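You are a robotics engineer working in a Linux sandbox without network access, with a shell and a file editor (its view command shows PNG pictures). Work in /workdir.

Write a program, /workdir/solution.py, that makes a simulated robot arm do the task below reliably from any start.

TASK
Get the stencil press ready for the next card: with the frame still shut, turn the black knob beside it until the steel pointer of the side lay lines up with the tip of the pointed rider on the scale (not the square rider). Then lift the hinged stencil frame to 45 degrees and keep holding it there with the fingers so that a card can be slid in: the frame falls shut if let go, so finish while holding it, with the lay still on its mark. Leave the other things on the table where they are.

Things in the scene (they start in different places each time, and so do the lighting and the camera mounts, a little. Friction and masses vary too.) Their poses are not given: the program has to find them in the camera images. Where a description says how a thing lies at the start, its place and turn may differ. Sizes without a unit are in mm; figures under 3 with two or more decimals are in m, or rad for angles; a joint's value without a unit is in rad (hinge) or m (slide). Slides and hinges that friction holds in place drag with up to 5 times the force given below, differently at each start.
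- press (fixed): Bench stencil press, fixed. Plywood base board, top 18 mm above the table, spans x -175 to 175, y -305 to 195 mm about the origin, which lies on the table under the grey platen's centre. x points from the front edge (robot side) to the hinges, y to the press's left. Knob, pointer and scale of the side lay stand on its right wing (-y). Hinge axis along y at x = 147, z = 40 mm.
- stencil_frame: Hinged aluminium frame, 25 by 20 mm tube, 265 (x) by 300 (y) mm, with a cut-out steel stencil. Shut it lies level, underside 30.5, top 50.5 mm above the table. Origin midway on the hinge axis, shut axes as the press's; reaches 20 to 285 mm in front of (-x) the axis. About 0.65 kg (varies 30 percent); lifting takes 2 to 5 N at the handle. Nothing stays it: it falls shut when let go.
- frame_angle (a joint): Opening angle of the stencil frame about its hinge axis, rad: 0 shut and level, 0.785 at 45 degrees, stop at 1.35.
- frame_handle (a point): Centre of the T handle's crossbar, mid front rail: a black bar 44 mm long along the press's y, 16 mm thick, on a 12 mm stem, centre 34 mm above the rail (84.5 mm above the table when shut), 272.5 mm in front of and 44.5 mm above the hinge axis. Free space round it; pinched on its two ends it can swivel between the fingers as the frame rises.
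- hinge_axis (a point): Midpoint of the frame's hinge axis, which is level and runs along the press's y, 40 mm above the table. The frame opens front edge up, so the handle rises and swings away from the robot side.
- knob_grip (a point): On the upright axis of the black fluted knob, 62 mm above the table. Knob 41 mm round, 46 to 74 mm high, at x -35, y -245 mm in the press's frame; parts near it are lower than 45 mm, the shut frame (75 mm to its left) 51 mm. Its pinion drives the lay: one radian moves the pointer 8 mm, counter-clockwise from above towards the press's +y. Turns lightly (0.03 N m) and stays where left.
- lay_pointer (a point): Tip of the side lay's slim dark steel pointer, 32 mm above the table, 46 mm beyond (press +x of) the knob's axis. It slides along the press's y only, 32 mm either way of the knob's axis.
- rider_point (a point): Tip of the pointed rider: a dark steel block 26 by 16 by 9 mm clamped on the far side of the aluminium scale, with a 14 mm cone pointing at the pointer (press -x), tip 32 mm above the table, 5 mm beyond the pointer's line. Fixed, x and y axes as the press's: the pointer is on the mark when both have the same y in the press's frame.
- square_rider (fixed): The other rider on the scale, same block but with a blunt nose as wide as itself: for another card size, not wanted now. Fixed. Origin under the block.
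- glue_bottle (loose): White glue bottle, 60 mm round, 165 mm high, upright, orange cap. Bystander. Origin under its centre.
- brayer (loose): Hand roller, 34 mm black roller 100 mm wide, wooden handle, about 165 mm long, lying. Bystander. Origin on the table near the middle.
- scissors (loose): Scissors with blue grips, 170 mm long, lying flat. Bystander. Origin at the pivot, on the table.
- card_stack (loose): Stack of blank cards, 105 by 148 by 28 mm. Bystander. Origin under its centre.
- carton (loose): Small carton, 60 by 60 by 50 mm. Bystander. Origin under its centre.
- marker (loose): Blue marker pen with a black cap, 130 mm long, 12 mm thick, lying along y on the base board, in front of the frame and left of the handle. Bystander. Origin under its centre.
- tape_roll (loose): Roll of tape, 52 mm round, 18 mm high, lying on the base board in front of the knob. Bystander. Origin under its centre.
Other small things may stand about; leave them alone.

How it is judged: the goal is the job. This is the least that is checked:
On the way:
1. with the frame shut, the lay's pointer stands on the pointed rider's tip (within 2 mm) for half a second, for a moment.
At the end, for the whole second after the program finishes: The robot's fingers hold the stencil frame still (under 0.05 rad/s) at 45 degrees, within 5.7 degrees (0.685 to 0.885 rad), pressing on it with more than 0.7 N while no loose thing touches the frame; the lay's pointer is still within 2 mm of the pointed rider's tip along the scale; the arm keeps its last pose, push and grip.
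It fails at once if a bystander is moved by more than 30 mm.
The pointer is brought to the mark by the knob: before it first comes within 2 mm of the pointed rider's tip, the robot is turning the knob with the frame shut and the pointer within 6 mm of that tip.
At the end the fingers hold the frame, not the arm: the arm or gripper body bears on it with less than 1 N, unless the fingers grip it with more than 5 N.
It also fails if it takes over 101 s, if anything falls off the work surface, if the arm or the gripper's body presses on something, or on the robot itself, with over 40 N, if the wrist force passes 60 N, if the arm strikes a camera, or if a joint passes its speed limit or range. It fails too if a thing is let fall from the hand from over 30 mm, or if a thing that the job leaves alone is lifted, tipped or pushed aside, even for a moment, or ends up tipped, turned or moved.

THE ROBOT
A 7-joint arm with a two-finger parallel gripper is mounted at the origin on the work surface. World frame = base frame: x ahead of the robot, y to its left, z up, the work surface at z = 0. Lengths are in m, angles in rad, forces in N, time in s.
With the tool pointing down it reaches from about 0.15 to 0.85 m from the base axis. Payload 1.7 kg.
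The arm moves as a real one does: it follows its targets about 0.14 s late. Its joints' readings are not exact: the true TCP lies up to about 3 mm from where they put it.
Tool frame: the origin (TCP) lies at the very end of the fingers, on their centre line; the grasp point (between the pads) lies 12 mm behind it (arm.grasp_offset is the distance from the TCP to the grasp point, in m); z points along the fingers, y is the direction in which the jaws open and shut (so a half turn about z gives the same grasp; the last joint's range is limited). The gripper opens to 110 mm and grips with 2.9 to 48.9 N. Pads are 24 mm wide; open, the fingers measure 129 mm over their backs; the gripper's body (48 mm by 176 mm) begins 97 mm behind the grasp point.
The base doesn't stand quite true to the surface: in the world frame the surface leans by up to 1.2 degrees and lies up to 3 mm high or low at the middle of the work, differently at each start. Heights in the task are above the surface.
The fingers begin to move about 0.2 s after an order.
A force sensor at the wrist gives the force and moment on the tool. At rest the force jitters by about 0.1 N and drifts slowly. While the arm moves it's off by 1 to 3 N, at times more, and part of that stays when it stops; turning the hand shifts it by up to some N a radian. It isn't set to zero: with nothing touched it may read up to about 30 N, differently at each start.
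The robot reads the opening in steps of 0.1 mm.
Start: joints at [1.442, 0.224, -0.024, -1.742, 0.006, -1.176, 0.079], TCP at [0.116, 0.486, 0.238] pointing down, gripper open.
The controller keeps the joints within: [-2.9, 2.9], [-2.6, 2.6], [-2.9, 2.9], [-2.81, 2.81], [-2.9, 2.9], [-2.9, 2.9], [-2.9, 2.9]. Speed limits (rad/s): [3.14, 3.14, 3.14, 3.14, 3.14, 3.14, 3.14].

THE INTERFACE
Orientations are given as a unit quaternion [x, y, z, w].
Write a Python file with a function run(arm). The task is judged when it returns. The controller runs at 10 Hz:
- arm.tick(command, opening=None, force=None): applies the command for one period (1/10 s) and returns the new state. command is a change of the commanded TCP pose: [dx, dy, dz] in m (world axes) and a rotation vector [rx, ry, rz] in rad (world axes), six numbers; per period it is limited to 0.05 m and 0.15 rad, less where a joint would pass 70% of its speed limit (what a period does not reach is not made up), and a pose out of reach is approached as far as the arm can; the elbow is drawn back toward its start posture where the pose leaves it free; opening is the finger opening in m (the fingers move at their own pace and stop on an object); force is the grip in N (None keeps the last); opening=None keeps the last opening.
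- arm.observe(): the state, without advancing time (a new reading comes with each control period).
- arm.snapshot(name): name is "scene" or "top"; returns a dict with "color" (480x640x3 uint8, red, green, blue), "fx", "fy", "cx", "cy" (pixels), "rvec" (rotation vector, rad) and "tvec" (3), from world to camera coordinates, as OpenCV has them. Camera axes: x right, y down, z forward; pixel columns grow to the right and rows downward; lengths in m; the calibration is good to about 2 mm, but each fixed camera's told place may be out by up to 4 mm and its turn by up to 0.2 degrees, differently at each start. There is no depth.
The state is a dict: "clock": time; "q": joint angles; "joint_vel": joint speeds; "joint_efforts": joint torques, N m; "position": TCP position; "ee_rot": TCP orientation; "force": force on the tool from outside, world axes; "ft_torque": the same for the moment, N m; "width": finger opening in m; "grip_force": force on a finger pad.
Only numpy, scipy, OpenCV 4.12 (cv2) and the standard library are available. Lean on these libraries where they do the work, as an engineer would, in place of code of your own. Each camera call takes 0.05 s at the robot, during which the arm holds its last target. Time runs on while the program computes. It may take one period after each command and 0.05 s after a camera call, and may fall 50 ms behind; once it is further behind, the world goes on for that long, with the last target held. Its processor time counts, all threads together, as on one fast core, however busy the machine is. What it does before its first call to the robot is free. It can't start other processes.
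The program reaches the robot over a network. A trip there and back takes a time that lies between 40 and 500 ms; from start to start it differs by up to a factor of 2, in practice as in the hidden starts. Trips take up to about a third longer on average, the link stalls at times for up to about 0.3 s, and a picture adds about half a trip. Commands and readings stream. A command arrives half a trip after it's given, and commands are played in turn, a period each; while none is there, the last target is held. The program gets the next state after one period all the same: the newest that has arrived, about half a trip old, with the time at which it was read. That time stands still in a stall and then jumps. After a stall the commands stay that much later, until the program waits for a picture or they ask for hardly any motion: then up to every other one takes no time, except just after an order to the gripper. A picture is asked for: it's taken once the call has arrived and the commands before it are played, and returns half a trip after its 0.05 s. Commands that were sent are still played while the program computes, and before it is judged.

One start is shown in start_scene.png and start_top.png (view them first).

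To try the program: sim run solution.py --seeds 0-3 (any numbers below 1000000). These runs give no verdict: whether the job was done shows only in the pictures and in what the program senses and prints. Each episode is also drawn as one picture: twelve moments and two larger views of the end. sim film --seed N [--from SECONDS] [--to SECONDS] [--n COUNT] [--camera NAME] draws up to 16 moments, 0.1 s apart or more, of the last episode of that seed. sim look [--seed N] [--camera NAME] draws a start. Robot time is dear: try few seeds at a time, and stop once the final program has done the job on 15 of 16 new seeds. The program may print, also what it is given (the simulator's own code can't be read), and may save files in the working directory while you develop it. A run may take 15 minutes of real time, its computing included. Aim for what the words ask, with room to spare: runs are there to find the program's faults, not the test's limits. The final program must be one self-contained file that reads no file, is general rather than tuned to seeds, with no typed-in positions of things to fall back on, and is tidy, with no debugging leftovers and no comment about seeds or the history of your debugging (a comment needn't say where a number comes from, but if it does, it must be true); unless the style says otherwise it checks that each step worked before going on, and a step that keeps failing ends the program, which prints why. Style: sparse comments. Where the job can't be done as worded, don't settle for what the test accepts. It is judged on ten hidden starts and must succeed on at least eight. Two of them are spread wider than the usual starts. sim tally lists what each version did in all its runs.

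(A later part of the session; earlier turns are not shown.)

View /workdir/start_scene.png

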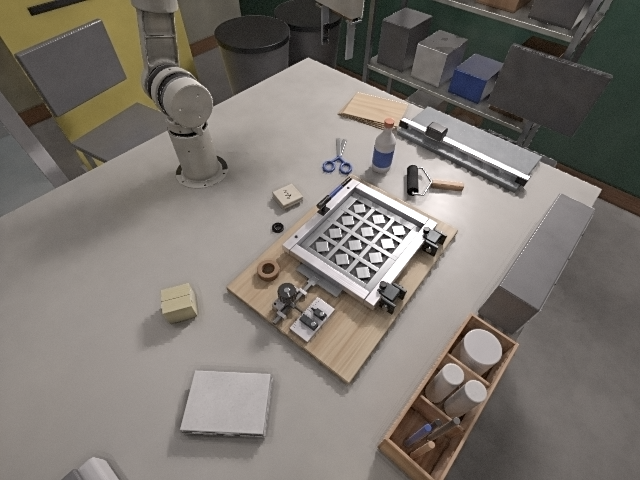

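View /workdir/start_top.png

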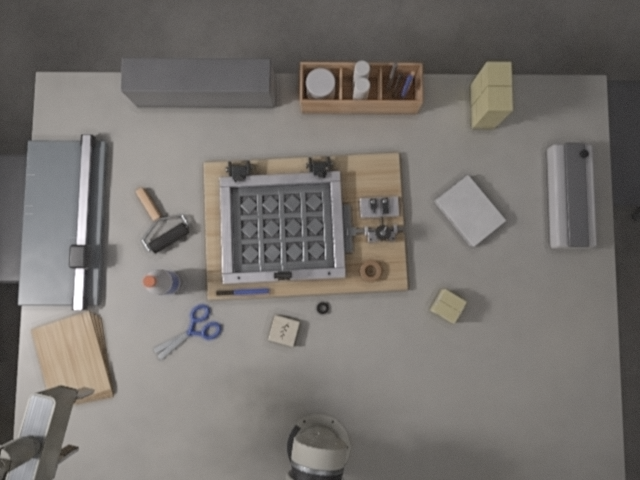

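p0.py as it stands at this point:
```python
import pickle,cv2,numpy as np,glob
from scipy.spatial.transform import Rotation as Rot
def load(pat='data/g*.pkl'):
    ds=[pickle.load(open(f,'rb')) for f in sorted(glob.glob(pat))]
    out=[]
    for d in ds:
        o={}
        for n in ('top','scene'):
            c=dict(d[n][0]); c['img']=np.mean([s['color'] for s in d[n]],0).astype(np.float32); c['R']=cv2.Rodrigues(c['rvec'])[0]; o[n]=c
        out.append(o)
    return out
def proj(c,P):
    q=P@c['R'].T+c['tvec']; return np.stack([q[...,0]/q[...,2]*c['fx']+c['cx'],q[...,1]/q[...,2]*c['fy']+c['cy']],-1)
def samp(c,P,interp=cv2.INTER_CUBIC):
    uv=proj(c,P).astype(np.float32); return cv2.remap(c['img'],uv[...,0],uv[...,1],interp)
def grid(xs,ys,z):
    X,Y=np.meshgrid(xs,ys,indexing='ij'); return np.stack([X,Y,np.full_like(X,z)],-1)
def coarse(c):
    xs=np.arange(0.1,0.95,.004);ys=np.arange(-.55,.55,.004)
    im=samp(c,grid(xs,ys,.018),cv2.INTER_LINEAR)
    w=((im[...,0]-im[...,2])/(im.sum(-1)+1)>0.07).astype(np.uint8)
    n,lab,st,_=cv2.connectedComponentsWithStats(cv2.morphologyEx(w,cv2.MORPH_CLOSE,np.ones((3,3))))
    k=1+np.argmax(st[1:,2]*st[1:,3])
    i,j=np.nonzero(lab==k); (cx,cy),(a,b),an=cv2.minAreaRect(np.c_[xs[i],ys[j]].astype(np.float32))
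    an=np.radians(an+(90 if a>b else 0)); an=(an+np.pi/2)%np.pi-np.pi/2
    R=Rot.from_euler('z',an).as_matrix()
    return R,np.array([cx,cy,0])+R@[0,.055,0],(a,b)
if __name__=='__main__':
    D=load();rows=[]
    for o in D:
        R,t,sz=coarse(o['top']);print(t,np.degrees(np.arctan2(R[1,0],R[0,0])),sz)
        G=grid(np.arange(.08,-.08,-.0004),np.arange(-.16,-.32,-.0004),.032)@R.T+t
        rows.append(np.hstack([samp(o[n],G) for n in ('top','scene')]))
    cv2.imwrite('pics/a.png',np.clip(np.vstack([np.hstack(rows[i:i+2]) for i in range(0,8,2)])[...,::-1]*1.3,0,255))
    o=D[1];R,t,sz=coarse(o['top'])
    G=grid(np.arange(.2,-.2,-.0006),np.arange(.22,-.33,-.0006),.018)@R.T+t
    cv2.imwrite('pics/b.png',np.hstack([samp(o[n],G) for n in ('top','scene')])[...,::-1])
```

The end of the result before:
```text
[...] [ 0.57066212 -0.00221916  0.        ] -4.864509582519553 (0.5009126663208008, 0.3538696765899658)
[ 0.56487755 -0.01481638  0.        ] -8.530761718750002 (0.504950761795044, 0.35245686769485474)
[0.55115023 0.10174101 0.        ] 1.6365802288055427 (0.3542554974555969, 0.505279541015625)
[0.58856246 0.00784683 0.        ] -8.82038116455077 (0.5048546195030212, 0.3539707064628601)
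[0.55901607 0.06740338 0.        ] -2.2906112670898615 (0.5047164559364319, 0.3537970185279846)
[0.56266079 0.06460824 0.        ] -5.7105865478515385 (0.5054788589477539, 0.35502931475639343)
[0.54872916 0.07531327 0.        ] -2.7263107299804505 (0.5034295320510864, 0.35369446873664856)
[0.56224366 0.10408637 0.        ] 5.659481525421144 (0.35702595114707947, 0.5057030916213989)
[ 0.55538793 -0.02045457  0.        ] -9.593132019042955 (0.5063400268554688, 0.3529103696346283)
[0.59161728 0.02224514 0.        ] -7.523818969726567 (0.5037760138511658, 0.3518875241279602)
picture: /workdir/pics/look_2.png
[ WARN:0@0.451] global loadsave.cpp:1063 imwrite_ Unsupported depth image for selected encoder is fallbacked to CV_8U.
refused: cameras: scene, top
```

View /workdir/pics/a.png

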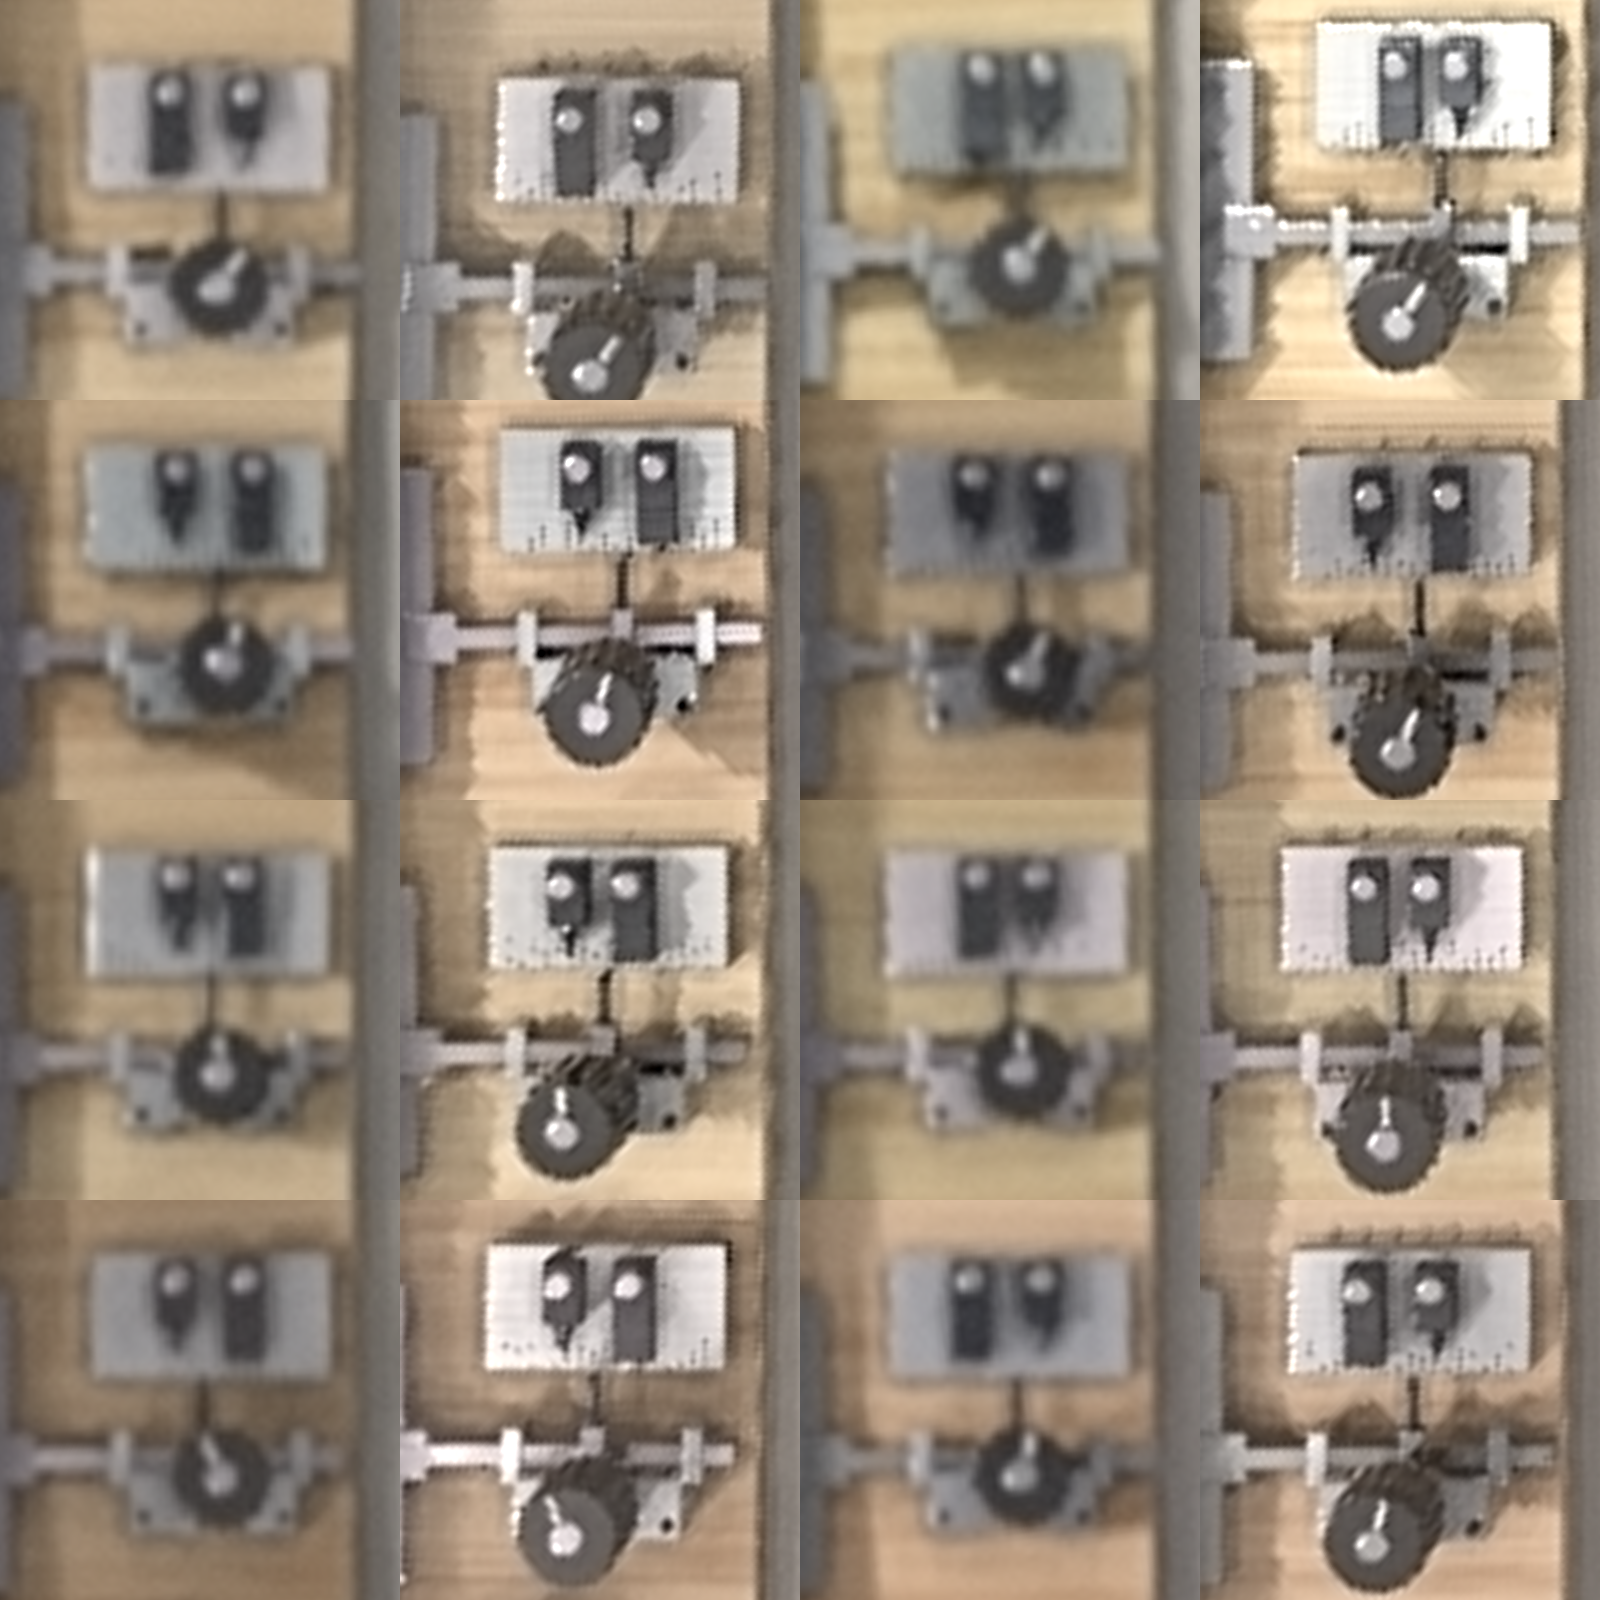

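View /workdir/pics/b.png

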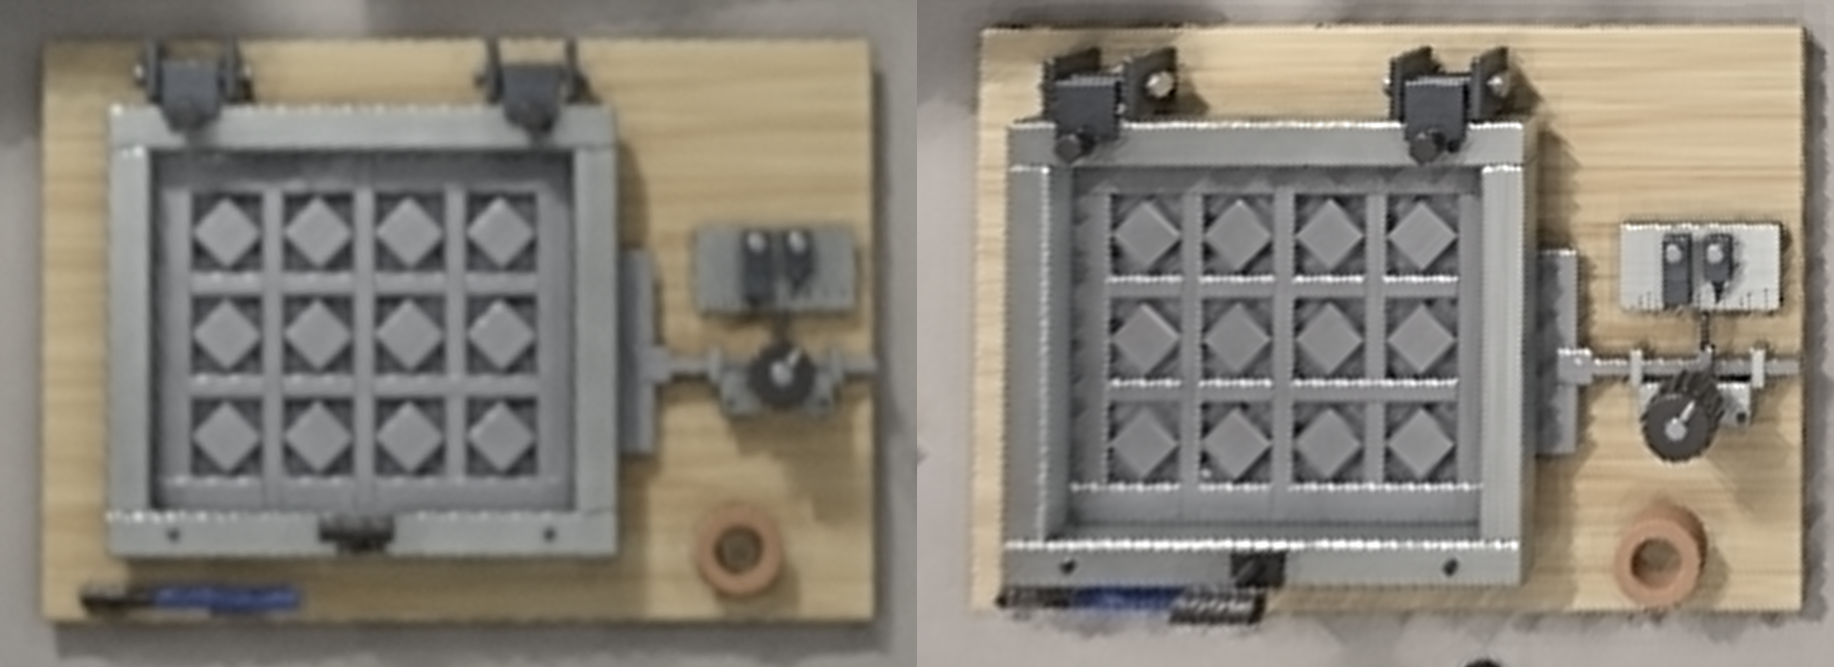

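```bash
cd /workdir; cat > p1.py <<'E'
from p0 import *
from scipy.optimize import least_squares
from scipy.ndimage import gaussian_filter1d
import time
BOXES=[(-.175,.175,-.305,.195,0,.018,1),(-.138,.127,-.15,.15,.0305,.0505,-1)]
def peak(xs,v):
    k=int(np.clip(np.argmax(v),1,len(v)-2));d=v[k-1]-2*v[k]+v[k+1]
    return xs[k]+(xs[1]-xs[0])*(np.clip(.5*(v[k-1]-v[k+1])/d,-1,1) if d<0 else 0),v[k]
def edges(c,R,t,reach):
    eye=R.T@(-c['R'].T@c['tvec']-t);out=[]
    s=np.arange(-reach,reach+1e-6,.0005)
    for b,(x0,x1,y0,y1,z0,z1,sg) in enumerate(BOXES):
        for e,(a,bb,n) in enumerate((((x0,y0),(x0,y1),(-1,0)),((x1,y0),(x1,y1),(1,0)),((x0,y0),(x1,y0),(0,-1)),((x0,y1),(x1,y1),(0,1)))):
            n=np.array([*n,0.]);z=z0 if (eye[:2]-a)@n[:2]>0 else z1
            a=np.array([*a,z]);bb=np.array([*bb,z]);u=(bb-a)/np.linalg.norm(bb-a)
            for f in np.linspace(.08,.92,14):
                p=a+f*(bb-a)
                G=p+s[:,None,None]*n+np.linspace(-.01,.01,11)[None,:,None]*u
                im=samp(c,G@R.T+t).mean(1);w=(im[:,0]-im[:,2])/im.sum(1)
                g=-sg*gaussian_filter1d(w,2,order=1,mode='nearest');d,h=peak(s,g)
                if h>.003 and abs(d)<reach-.001: out.append((p,n,proj(c,(p+d*n)@R.T+t),b*4+e))
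    return [np.array(v) for v in zip(*out)]
def adj(c,x):
    c=dict(c);eye=-c['R'].T@c['tvec']+x[:3];c['R']=c['R']@Rot.from_rotvec(x[3:]).as_matrix();c['tvec']=-c['R']@eye;return c
def back(c,R,t,uv,z):
    d=np.c_[(uv[:,0]-c['cx'])/c['fx'],(uv[:,1]-c['cy'])/c['fy'],np.ones(len(uv))]@c['R']@R
    eye=R.T@(-c['R'].T@c['tvec']-t);return eye+d*((z-eye[2])/d[:,2])[:,None]
def fit(o):
    R,t,_=coarse(o['top']);x=np.r_[t,Rot.from_matrix(R).as_rotvec(),np.zeros(12)]
    cams=[o['top'],o['scene']]
    un=lambda x:(Rot.from_rotvec(x[3:6]).as_matrix(),x[:3],[adj(c,x[6+6*i:12+6*i]) for i,c in enumerate(cams)])
    for reach in (.018,.008,.005):
        R,t,cs=un(x);E=[edges(c,R,t,reach) for c in cs]
        def res(x):
            R,t,cs=un(x);r=[((back(c,R,t,uv,p[:,2])-p)*n).sum(1)/.001 for c,(p,n,uv,_) in zip(cs,E)];r=np.concatenate(r)
            r=np.sign(r)*np.sqrt(np.log1p(r*r))
            return np.r_[r*.7,x[2]/.0025,x[3:5]/.01,x[6:]/np.tile([.002]*3+[.0018]*3,2)]
        x=least_squares(res,x,x_scale=.001,max_nfev=30).x
    R,t,cs=un(x)
    info=[]
    for c,(p,n,uv,k) in zip(cs,E):
        r=((back(c,R,t,uv,p[:,2])-p)*n).sum(1)*1e3;info.append([np.median(r[k==j]) if (k==j).any() else np.nan for j in range(8)])
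    return R,t,cs,x,np.array(info)
if __name__=='__main__':
    np.set_printoptions(precision=1,suppress=True,linewidth=200)
    D=load();F=[]
    for o in D:
        t0=time.time();f=fit(o);F.append(f);print(f[3][:3]*1e3,np.degrees(f[3][3:6]),f[3][6:]*1e3,'%.2f'%(time.time()-t0));print('    ',f[4].ravel())
    pickle.dump(F,open('F.pkl','wb'))
    rows=[]
    for z in (.032,.075):
      r=[]
      for i in (0,1):
        G=grid(np.arange(.08,-.08,-.0002),np.arange(-.165,-.325,-.0002),z)
        im=np.mean([samp(f[2][i],G@f[0].T+f[1]) for f in F],0)*1.2;im=np.clip(im,0,255).astype(np.uint8)
        for k in range(0,800,50): im[k,::4]=(255,0,0);im[::4,k]=(255,0,0)
        r.append(im)
      rows.append(np.hstack(r))
    cv2.imwrite('pics/a.png',np.vstack(rows)[...,::-1])
E
python3 p1.py
```

View /workdir/pics/a.png

```text
[589.8  38.5   7.4] [  0.5   0.  -10.2] [-0.8 -0.9 -3.6  1.  -1.3 -0.   0.8  0.9 -1.2  0.5  0.4  0.6] 0.20
     [ 2.5  0.6  1.2  2.5 -0.9 -0.3 -0.3  0.   nan -0.2  0.3  nan -0.7  nan  nan  0.3]
[582.   62.4  -0.9] [-1.4  0.8 -9. ] [ 1.4 -1.3 -2.2  1.4  1.2  0.1 -1.4  1.3  2.8 -2.3 -0.9 -0.1] 0.21
     [ 2.9  2.8  0.2  3.8  0.   0.4 -0.5 -0.1  1.6  0.5  0.   nan -0.3 -2.4 -0.4 -0.3]
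[573.2  -2.3   0.7] [-0.3 -0.2 -4.5] [ 0.6 -0.1 -3.   0.2  0.1 -1.1 -0.6  0.1  2.5 -1.1 -1.   0.9] 0.20
     [ 2.8  1.2  0.2  3.1 -0.4 -0.8  0.5 -0.   1.1  0.2  0.   nan -1.7 -3.6 -1.5 -0.3]
[561.  -14.5   5.4] [-0.3  0.1 -8.4] [-0.5 -0.2 -4.4  0.  -1.2 -0.7  0.5  0.2  1.  -0.4  0.   0.9] 0.21
     [ 0.6  2.5  0.4  3.3 -2.8 -0.1  0.  -0.  -4.6  0.3  0.1  nan  1.7 -0.8 -3.2 -0.1]
[549.8 104.    3.2] [-0.5 -0.4  1.9] [ 0.4  1.  -3.8 -0.9  0.1 -1.5 -0.4 -1.   1.8 -0.2 -1.2  1. ] 0.23
     [ 0.6 -0.1  0.7  0.  -2.3  0.7 -0.1  1.3 -3.4  0.1 -0.3  nan  0.3 -3.6 -0.1 -0.1]
[589.    9.5   6.1] [-0.5  0.6 -8.7] [ 1.1  0.1 -3.4 -0.3  0.8 -1.  -1.1 -0.1 -0.5  0.2 -0.4  0.7] 0.21
     [ 0.4  1.2  0.8  2.7 -3.1 -0.2 -0.2 -0.2  1.8  0.7  0.1  nan -4.2 -0.6 -2.1  0. ]
[559.8  69.5   4.3] [-0.3  0.2 -2.4] [ 1.1  1.2 -4.  -1.2  0.6  0.1 -1.1 -1.2  1.3  0.2 -0.7 -0.8] 0.19
     [ 1.9  2.3  0.3  2.9  0.2  0.8 -0.3 -0.3 -2.   0.3 -0.2  1.6  0.7 -4.  -0.  -0.2]
[561.6  65.8   5.6] [ 0.2 -0.1 -5.6] [ 0.7  0.7 -4.3 -0.6  0.1 -0.6 -0.7 -0.7  0.7  0.5 -0.7  0.1] 0.26
     [ 1.3  0.7  0.7  2.9 -1.6 -0.5 -0.2  0.   0.1 -0.2  0.1  nan -2.   nan -0.4  0. ]
[549.8  77.7   1.9] [-0.6 -0.3 -2.8] [ 1.1  0.7 -5.2 -0.7  0.5 -0.1 -1.1 -0.7  3.9 -1.2 -1.7 -0.5] 0.22
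     [ 1.8  0.5  0.6  2.6 -0.  -0.   0.8  0.7  nan -0.4 -0.2  nan -1.2  nan -0.  -0.1]
[560.3 104.5   5.3] [-0.3  0.4  5.6] [-0.1  0.1 -3.2 -0.1 -0.5 -0.4  0.1 -0.1 -0.2  0.2  0.1  0.4] 0.18
     [ 0.5  nan  0.7  2.4 -3.1  0.4 -1.  -0.2 -0.1  0.3  0.1  nan -2.2 -3.6  0.1  nan]
[553.6 -21.1   3.7] [-0.9  0.6 -9.8] [-0.3 -0.6 -4.2  0.3 -0.8 -0.6  0.3  0.6  1.9 -1.  -0.1  0.9] 0.21
     [ 1.   2.1  0.6  2.1 -1.1 -0.8 -0.1  0.1  nan  4.1 -0.   2.2  0.6  0.1 -3.8 -0.5]
[594.7  24.6   3. ] [-0.1  0.1 -7.6] [ 1.   0.6 -2.1 -1.1  1.1 -0.4 -1.  -0.6  0.2  0.7 -0.8 -0.1] 0.17
     [ 3.2  0.3  0.6  3.5 -0.7 -1.3 -0.3  0.7  nan -0.5  0.1  nan -1.2  nan -0.6  0.1]
```

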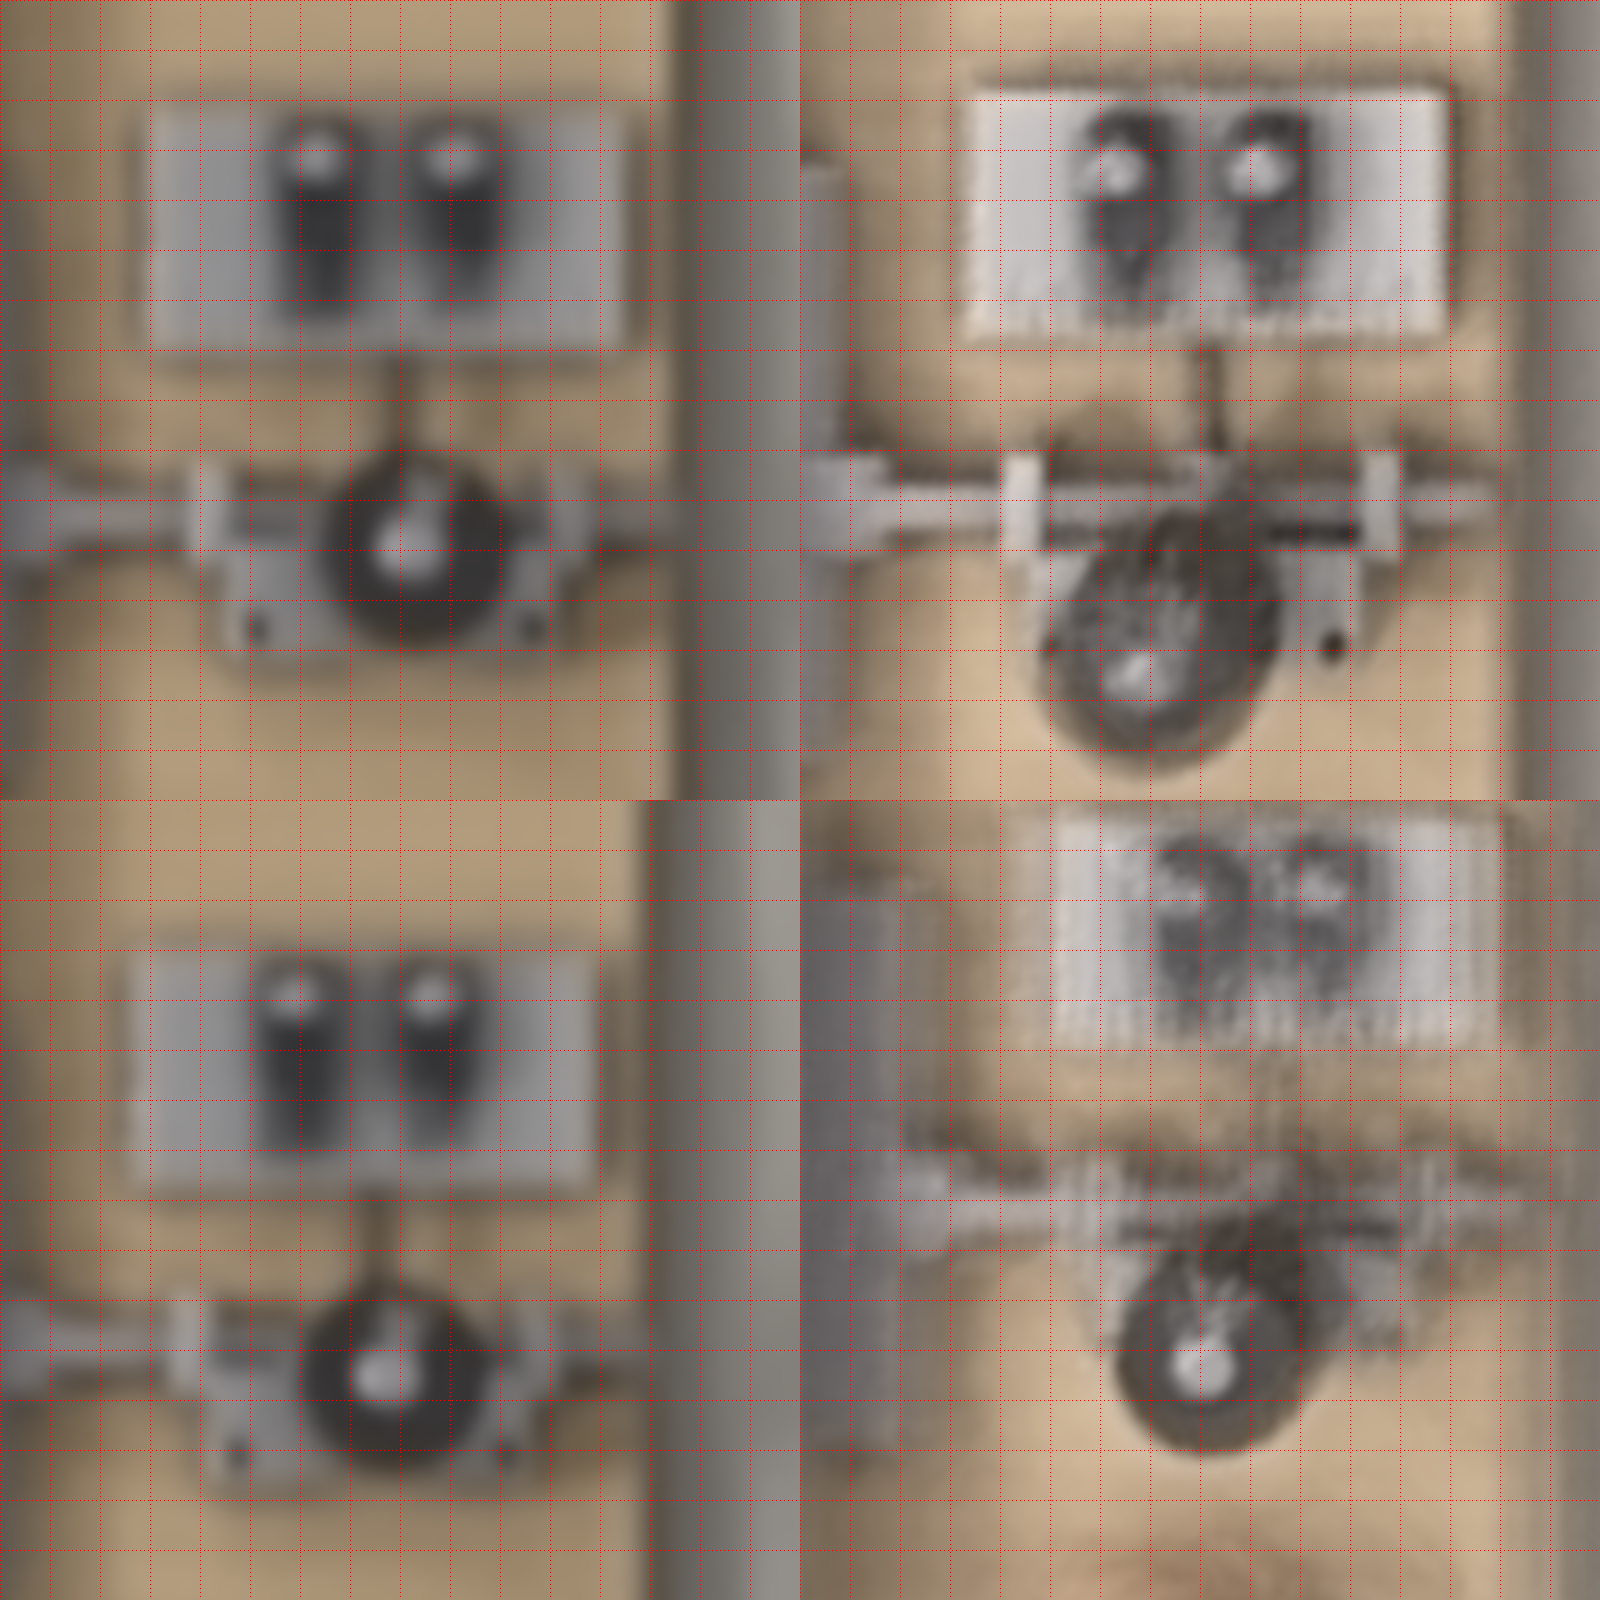

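```bash
cd /workdir; cat > p2.py <<'E'
from p1 import *
from scipy.ndimage import gaussian_filter
def edges(c,R,t,reach,mode):
    eye=R.T@(-c['R'].T@c['tvec']-t);out=[]
    s=np.arange(-reach-.004,reach+.004+1e-6,.0005)
    for b,(x0,x1,y0,y1,z0,z1,sg) in enumerate(BOXES):
        if b==1 and 'F' not in mode: continue
        for e,(a,bb,n) in enumerate((((x0,y0),(x0,y1),(-1,0)),((x1,y0),(x1,y1),(1,0)),((x0,y0),(x1,y0),(0,-1)),((x0,y1),(x1,y1),(0,1)))):
            n=np.array([*n,0.]);z=z0 if (eye[:2]-a)@n[:2]>0 else z1
            a=np.array([*a,z]);bb=np.array([*bb,z]);u=(bb-a)/np.linalg.norm(bb-a)
            for f in np.linspace(.08,.92,14):
                p=a+f*(bb-a)
                G=p+s[:,None,None]*n+np.linspace(-.015,.015,15)[None,:,None]*u
                im=samp(c,G@R.T+t).mean(1);w=(im[:,0]-im[:,2])/(im.sum(1) if 'r' in mode else np.sqrt(im.sum(1)*im.sum(1).mean()) if 's' in mode else im.sum(1).mean())
                g=-sg*gaussian_filter1d(w,3,order=1,mode='nearest');d,h=peak(s[8:-8],g[8:-8])
                if h>.002 and abs(d)<reach-.001: out.append((p,n,proj(c,(p+d*n)@R.T+t),b*4+e))
    return [np.array(v) for v in zip(*out)]
def cap(c,R,t):
    s=np.arange(-.03,.0301,.0005);im=samp(c,(grid(s,s,.075)+[-.035,-.245,0])@R.T+t).mean(-1)
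    r=np.hypot(*np.meshgrid(s[24:-24],s[24:-24]));k=(r<.006)/(r<.006).sum()-((r>.008)&(r<.017))/((r>.008)&(r<.017)).sum()
    m=cv2.matchTemplate(im,k.astype(np.float32),cv2.TM_CCORR);i,j=np.unravel_index(m.argmax(),m.shape);q=s[36:-36]
    return peak(q,m[:,j])[0],peak(q,m[i])[0]
def fit(o,mode):
    R,t,_=coarse(o['top']);x=np.r_[t,Rot.from_matrix(R).as_rotvec(),np.zeros(16)]
    cams=[o['top'],o['scene']]
    un=lambda x:(Rot.from_rotvec(x[3:6]).as_matrix(),x[:3],[adj(c,x[6+6*i:12+6*i]) for i,c in enumerate(cams)])
    for reach in (.018,.008,.006):
        R,t,cs=un(x);E=[edges(c,R,t,reach,mode) for c in cs]
        def rr(x):
            R,t,cs=un(x);return [(((back(c,R,t,uv,p[:,2])-p)*n).sum(1)-x[18+2*i+k//4])/.001 for i,(c,(p,n,uv,k)) in enumerate(zip(cs,E))]
        def res(x):
            r=np.concatenate(rr(x))
            r=np.sign(r)*np.sqrt(np.log1p(r*r))
            return np.r_[r*.5,x[2]/.0025,x[3:5]/.01,x[6:18]/np.tile([.002]*3+[.0018]*3,2),x[18:]/.002]
        x=least_squares(res,x,x_scale=.001,max_nfev=30).x
    R,t,cs=un(x)
    info=[[np.median(r[k==j]) if (k==j).any() else np.nan for j in range(8)] for r,(p,n,uv,k) in zip(rr(x),E)]
    return R,t,cs,x,np.array(info)
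if __name__=='__main__':
    np.set_printoptions(precision=1,suppress=True,linewidth=200)
    D=load()
    for mode in ('r','l','s','rF','lF','sF'):
        F=[fit(o,mode) for o in D]
        A=np.array([np.r_[f[3][2]*1e3,np.degrees(f[3][3:5]),f[3][18:]*1e3,np.array(cap(f[2][0],*f[:2]))*1e3,np.array(cap(f[2][1],*f[:2]))*1e3] for f in F])
        print(mode,'\n',A.mean(0),'\n',A.std(0),'\n',np.nanmean([f[4].ravel() for f in F],0),'\n',np.nanstd([f[4].ravel() for f in F],0))
        print(' yaw',np.degrees([f[3][5] for f in F]).round(2).tolist(),'\n z',A[:,0])
E
python3 p2.py 2>/dev/null
```

```text
r 
 [1.  0.1 0.2 2.7 0.  0.3 0.  0.1 1.2 0.7 0.5] 
 [1.  0.3 0.2 0.4 0.  1.  0.  1.2 0.8 1.6 1.7] 
 [-0.1 -0.5  0.3  0.5  nan  nan  nan  nan  0.   0.   0.   0.6  nan  nan  nan  nan] 
 [0.2 0.7 0.3 0.7 nan nan nan nan 0.4 0.1 0.1 1.9 nan nan nan nan]
 yaw [-10.1, -9.03, -4.51, -8.36, 1.84, -8.76, -2.46, -5.5, -2.63, 5.63, -9.59, -7.34] 
 z [ 2.7 -0.9  0.8  1.4  0.4  1.   0.9  1.9  0.6  1.9 -0.9  1.6]
l 
 [-0.1  0.2  0.  -0.3  0.  -1.3  0.   0.4  0.9  1.2 -0.5] 
 [1.1 0.3 0.3 0.3 0.  0.7 0.  0.9 0.6 0.6 1.1] 
 [-0.1 -0.  -0.   0.   nan  nan  nan  nan -0.1 -0.1 -0.  -0.   nan  nan  nan  nan] 
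 [0.1 0.1 0.1 0.1 nan nan nan nan 0.3 0.2 0.1 0.4 nan nan nan nan]
 yaw [-10.06, -8.99, -4.47, -8.4, 1.79, -8.71, -2.44, -5.6, -2.62, 5.65, -9.64, -7.32] 
 z [ 1.7 -2.4 -0.9  1.1 -0.4  0.5  0.4  0.4 -0.9  0.9 -1.2  0.1]
s 
 [ 0.7 -0.   0.3  2.   0.   0.1  0.   0.1  1.2  1.   0.2] 
 [1.1 0.2 0.2 0.3 0.  0.9 0.  1.2 0.5 1.2 1.1] 
 [-0.1 -0.4  0.4  0.4  nan  nan  nan  nan -0.   0.1 -0.  -0.3  nan  nan  nan  nan] 
 [0.2 0.5 0.3 0.3 nan nan nan nan 0.5 0.2 0.1 0.5 nan nan nan nan]
 yaw [-10.09, -9.04, -4.5, -8.36, 1.82, -8.76, -2.43, -5.49, -2.61, 5.64, -9.58, -7.32] 
 z [ 2.6 -1.1 -0.7  1.5  0.2  1.2  0.8  1.6  0.3  1.7 -0.8  1.3]
rF 
 [ 1.3  0.2  0.2  2.8  0.1  0.8 -1.7 -0.   1.4  1.2  0.2] 
 [1.5 0.5 0.2 0.3 0.4 1.1 1.9 1.2 0.5 1.5 0.6] 
 [ 0.1 -0.8  0.2  0.3 -0.8 -0.2  0.6  0.2 -0.3  0.1  0.1  0.3  0.6 -2.1  0.3 -0.2] 
 [0.2 0.8 0.3 0.2 0.6 0.5 0.5 0.4 1.4 0.3 0.3 1.9 2.3 2.3 1.6 1. ]
 yaw [-10.12, -9.02, -4.53, -8.39, 1.86, -8.87, -2.42, -5.53, -2.65, 5.59, -9.59, -7.37] 
 z [ 3.4 -1.8  0.3  2.   1.3  3.8  0.9  2.4  0.  -0.1  1.6  2.3]
lF 
 [-0.2  0.3  0.2 -0.2  0.1 -1.3 -1.3  0.   0.9  0.9 -0.3] 
 [1.3 0.4 0.3 0.3 0.3 0.7 0.8 0.8 0.4 0.7 1.1] 
 [ 0.1 -0.4 -0.1  0.  -0.5  0.1  0.6  0.1 -0.1 -0.1 -0.1 -0.  -0.1 -1.8 -2.6  0.1] 
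 [0.2 0.3 0.1 0.1 0.2 0.5 0.2 0.2 0.3 0.4 0.3 0.5 0.7 1.3 0.  0.3]
 yaw [-10.13, -9.02, -4.5, -8.43, 1.79, -8.76, -2.49, -5.61, -2.7, 5.64, -9.66, -7.41] 
 z [ 2.1 -2.7 -1.1  1.3 -0.7  0.9 -0.1  0.7 -1.8 -0.7 -0.9  0.2]
sF 
 [ 0.9  0.2  0.2  2.   0.1  0.4 -1.6 -0.1  1.4  1.1  0.1] 
 [1.7 0.4 0.2 0.3 0.4 1.2 1.6 1.1 0.4 1.5 0.8] 
 [ 0.1 -0.7  0.3  0.2 -0.7 -0.1  0.5  0.3 -0.4  0.1  0.   0.2  0.6 -1.4  0.1 -0. ] 
 [0.2 0.7 0.3 0.2 0.5 0.4 0.4 0.4 1.6 0.2 0.2 1.3 2.4 1.8 1.7 0.4]
 yaw [-10.13, -9.0, -4.51, -8.38, 1.87, -8.84, -2.4, -5.53, -2.64, 5.6, -9.59, -7.38] 
 z [ 3.4 -2.8 -0.6  1.9  0.8  3.1  0.4  2.2 -0.7  0.   1.2  1.9]
```

```bash
cd /workdir; cat > p3.py <<'E'
from p2 import *
from scipy.signal import find_peaks
YS=np.arange(-.046,.04601,.00025)
def prof(c,R,t,x0,x1,z=.032,ch=None):
    im=samp(c,(grid(np.linspace(x0,x1,15),YS,z)+[0,-.245,0])@R.T+t).mean(0)
    return im.mean(1) if ch is None else im[:,ch]
def near(v,y,r):
    m=abs(YS-y)<r;return peak(YS[m],v[m])
def lay(c,R,t):
    eye=R.T@(-c['R'].T@c['tvec']-t);sl=abs(eye[1]+.245)/(eye[2]-.032)
    p=prof(c,R,t,.031,.039);g=gaussian_filter1d(p,4,order=1);h=int(round((.008+.0045*sl)/.00025))
    sc=np.roll(g,-h)-np.roll(g,h);sc[:h+8]=0;sc[-h-8:]=0
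    k1=sc.argmax();k2=np.where(abs(YS-YS[k1])>.017,sc,-1).argmax()
    out=[]
    nose=prof(c,R,t,.018,.025);cone=gaussian_filter1d(prof(c,R,t,.020,.028),6,order=2)
    for k in (k1,k2):
        y=YS[k];a=near(-g,y-h*.00025,.003)[0];b=near(g,y+h*.00025,.003)[0];y=(a+b)/2
        side=(abs(abs(YS-y)-.005)<.0012)
        s=np.arange(-.016,.01601,.0005);im=samp(c,(grid(s,s,.041)+[.047,-.245+y,0])@R.T+t).mean(-1)
        im=gaussian_filter(im,4)-gaussian_filter(im,6);q=s[24:-24];m=im[24:-24,24:-24];i,j=np.unravel_index(m.argmax(),m.shape)
        out.append([nose[side].mean()/p[abs(YS-y)<.005].mean(),y*1e3,(b-a)*1e3,(near(cone,y,.004)[0]-y)*1e3,peak(q,m[i])[0]*1e3,peak(q,m[:,j])[0]*1e3])
    out.sort(reverse=True)
    pp=gaussian_filter1d(prof(c,R,t,-.006,.006,ch=0),5,order=2);yp,hh=near(pp,0,.034)
    sec=pp[(abs(YS-yp)>.005)&(abs(YS)<.034)].max()
    cx,cy=cap(c,R,t);an=np.arange(-np.pi,np.pi,.02);rr=np.linspace(.009,.016,8)
    G=np.stack([-.035+cx+np.outer(rr,np.cos(an)),-.245+cy+np.outer(rr,np.sin(an)),np.full((8,len(an)),.0745)],-1)
    th=peak(an,gaussian_filter1d(samp(c,G@R.T+t).mean((0,2)),5,mode='wrap'))[0]
    return np.r_[out[0],out[1][:2],yp*1e3,sec/hh,th*8,(yp-cy)*1e3-th*8]
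if __name__=='__main__':
    np.set_printoptions(precision=2,suppress=True,linewidth=200)
    print('ratio y width cone screwy screwx | ratio2 y2 | ptr second idx diff')
    A=[]
    for o in load():
        R,t,cs,_,_=fit(o,'l');a=[lay(c,R,t) for c in cs];A.append(a)
        for v in a:print(v,'gap %.2f'%(v[1]-v[8]))
        print()
    A=np.array(A);print(A.mean(0),A.std(0),sep='\n')
    g=A[...,1]-A[...,8]
    for n,e in (('block',0),('cone',A[...,3]),('screw',A[...,4])):d=(g+e)[:,0]-(g+e)[:,1];print(n,d.mean(),d.std())
E
python3 p3.py 2>/dev/null
```

```text
ratio y width cone screwy screwx | ratio2 y2 | ptr second idx diff
[  2.35 -14.04  15.31  -1.93   2.19  -0.2    1.08  15.8   -5.47   0.17  -4.91  -0.72] gap -8.58
[  2.11 -15.95  15.42   0.66   3.16   1.73   0.95  15.27  -6.85   0.13  -5.08  -0.95] gap -9.10

[  1.39 -14.15  16.83   2.56   3.52   2.7    1.06  10.9   -5.48   0.9   -5.12  -1.12] gap -8.67
[  1.82 -14.    17.92   0.44   0.48   3.5    0.93  10.27  -7.02   0.29  -4.63  -1.04] gap -6.98

[  2.33  11.96  14.87   0.66   2.41  -0.05   1.17 -18.65  -3.6    0.14  -3.64  -1.62] gap 15.56
[  2.18  13.02  16.97   0.17   1.91   4.     0.99 -17.42  -2.83   0.18  -2.51   0.11] gap 15.85

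[  2.22  14.48  15.95  -1.68   2.75   0.38   1.35 -16.11  -4.54   0.24  -3.84  -1.68] gap 19.03
[  2.33  15.58  16.48   0.23   2.65   3.38   1.03 -15.18  -3.01   0.15  -3.38  -0.01] gap 18.59

[  1.94  12.75  14.53  -1.06   2.93  -0.59   1.15 -15.07  -0.52   0.21  -0.36  -0.96] gap 13.27
[  2.03  13.01  18.05  -0.58  -1.54   0.44   0.98 -13.07  -0.78   0.27   0.26  -0.19] gap 13.79

[  2.1  -11.57  15.6    2.79   3.25  -0.31   1.05  12.25  -0.56   0.07  -0.48  -1.45] gap -11.00
[  2.19 -11.76  15.64   0.23   2.95   2.57   0.93  13.09  -0.72   0.15  -0.41  -0.98] gap -11.03

[  2.    14.08  16.26  -0.47   2.46  -0.35   1.09 -13.42   2.99   0.22   2.95  -0.42] gap 11.10
[  2.33  13.47  17.42  -0.72  -1.34   2.24   0.98 -14.6    0.47   0.21   3.26  -1.62] gap 13.00

[  2.19 -13.4   14.9   -1.54   2.07  -0.86   1.07  14.89  -3.18   0.1   -2.57  -0.47] gap -10.23
[  1.96 -14.09  16.67   0.33   2.89   2.45   0.88  14.87  -4.47   0.19  -2.28  -0.43] gap -9.62

[  2.69 -16.02  16.04  -1.27   3.28   0.12   1.13  15.01  -0.07   0.28   0.02  -1.1 ] gap -15.95
[  2.05 -16.66  17.17  -0.11   2.34   2.14   0.91  14.27  -1.52   0.17   0.56  -1.71] gap -15.14

[  2.43 -17.6   14.77  -0.04   1.99   0.84   1.22  16.42  -4.91   0.14  -4.42  -1.81] gap -12.69
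[  2.02 -19.2   18.1   -0.06   1.48   4.     1.06  14.83  -5.98   0.16  -4.35   0.33] gap -13.21

[  2.   -11.98  15.19  -0.13   3.32  -0.04   1.16  15.91  -0.55   0.31  -0.21  -1.95] gap -11.43
[ 1.98 -9.71 15.67  0.26  3.33  2.63  0.95 18.21  1.46  0.17 -0.03 -0.88] gap -11.17

[  1.89 -16.35  13.7   -1.98   4.    -0.08   1.06  10.59  -2.3    0.32  -1.81  -0.81] gap -14.05
[  1.64 -16.21  15.19   0.77   4.     3.48   0.91  10.12  -3.24   0.14  -1.88  -1.08] gap -12.97

[[ 2.13 -5.15 15.33 -0.34  2.85  0.13  1.13  4.04 -2.35  0.26 -2.03 -1.18]
 [ 2.05 -5.21 16.73  0.13  1.86  2.71  0.96  4.22 -2.88  0.18 -1.71 -0.7 ]]
[[ 0.31 13.18  0.82  1.56  0.61  0.88  0.08 14.2   2.53  0.21  2.37  0.5 ]
 [ 0.19 13.62  1.01  0.43  1.72  0.99  0.05 13.82  2.68  0.05  2.4   0.63]]
block -0.4716284145937002 0.7726415126334018
cone -0.9478243313860742 1.6262488891890976
screw 0.5184273124414186 1.3789135592060962
```

```bash
cd /workdir; cat > v2.py <<'E'
from p3 import *
D=load();rows=[]
for k in (0,1,4,6,9,11):
    R,t,cs,_,_=fit(D[k],'l')
    G=(grid(np.arange(.066,-.024,-.0002),np.arange(.04,-.04,-.0002),.032)+[0,-.245,0])@R.T+t
    r=[samp(c,G,cv2.INTER_LANCZOS4) for c in cs]+[samp(cs[1],G,cv2.INTER_NEAREST)]
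    r=np.vstack([np.clip(i*235/np.percentile(i,98),0,255) for i in r]);rows.append(r[:,40:-40])
cv2.imwrite('pics/a.png',np.hstack(rows)[...,::-1].astype(np.uint8))
E
python3 v2.py 2>/dev/null
```

View /workdir/pics/a.png

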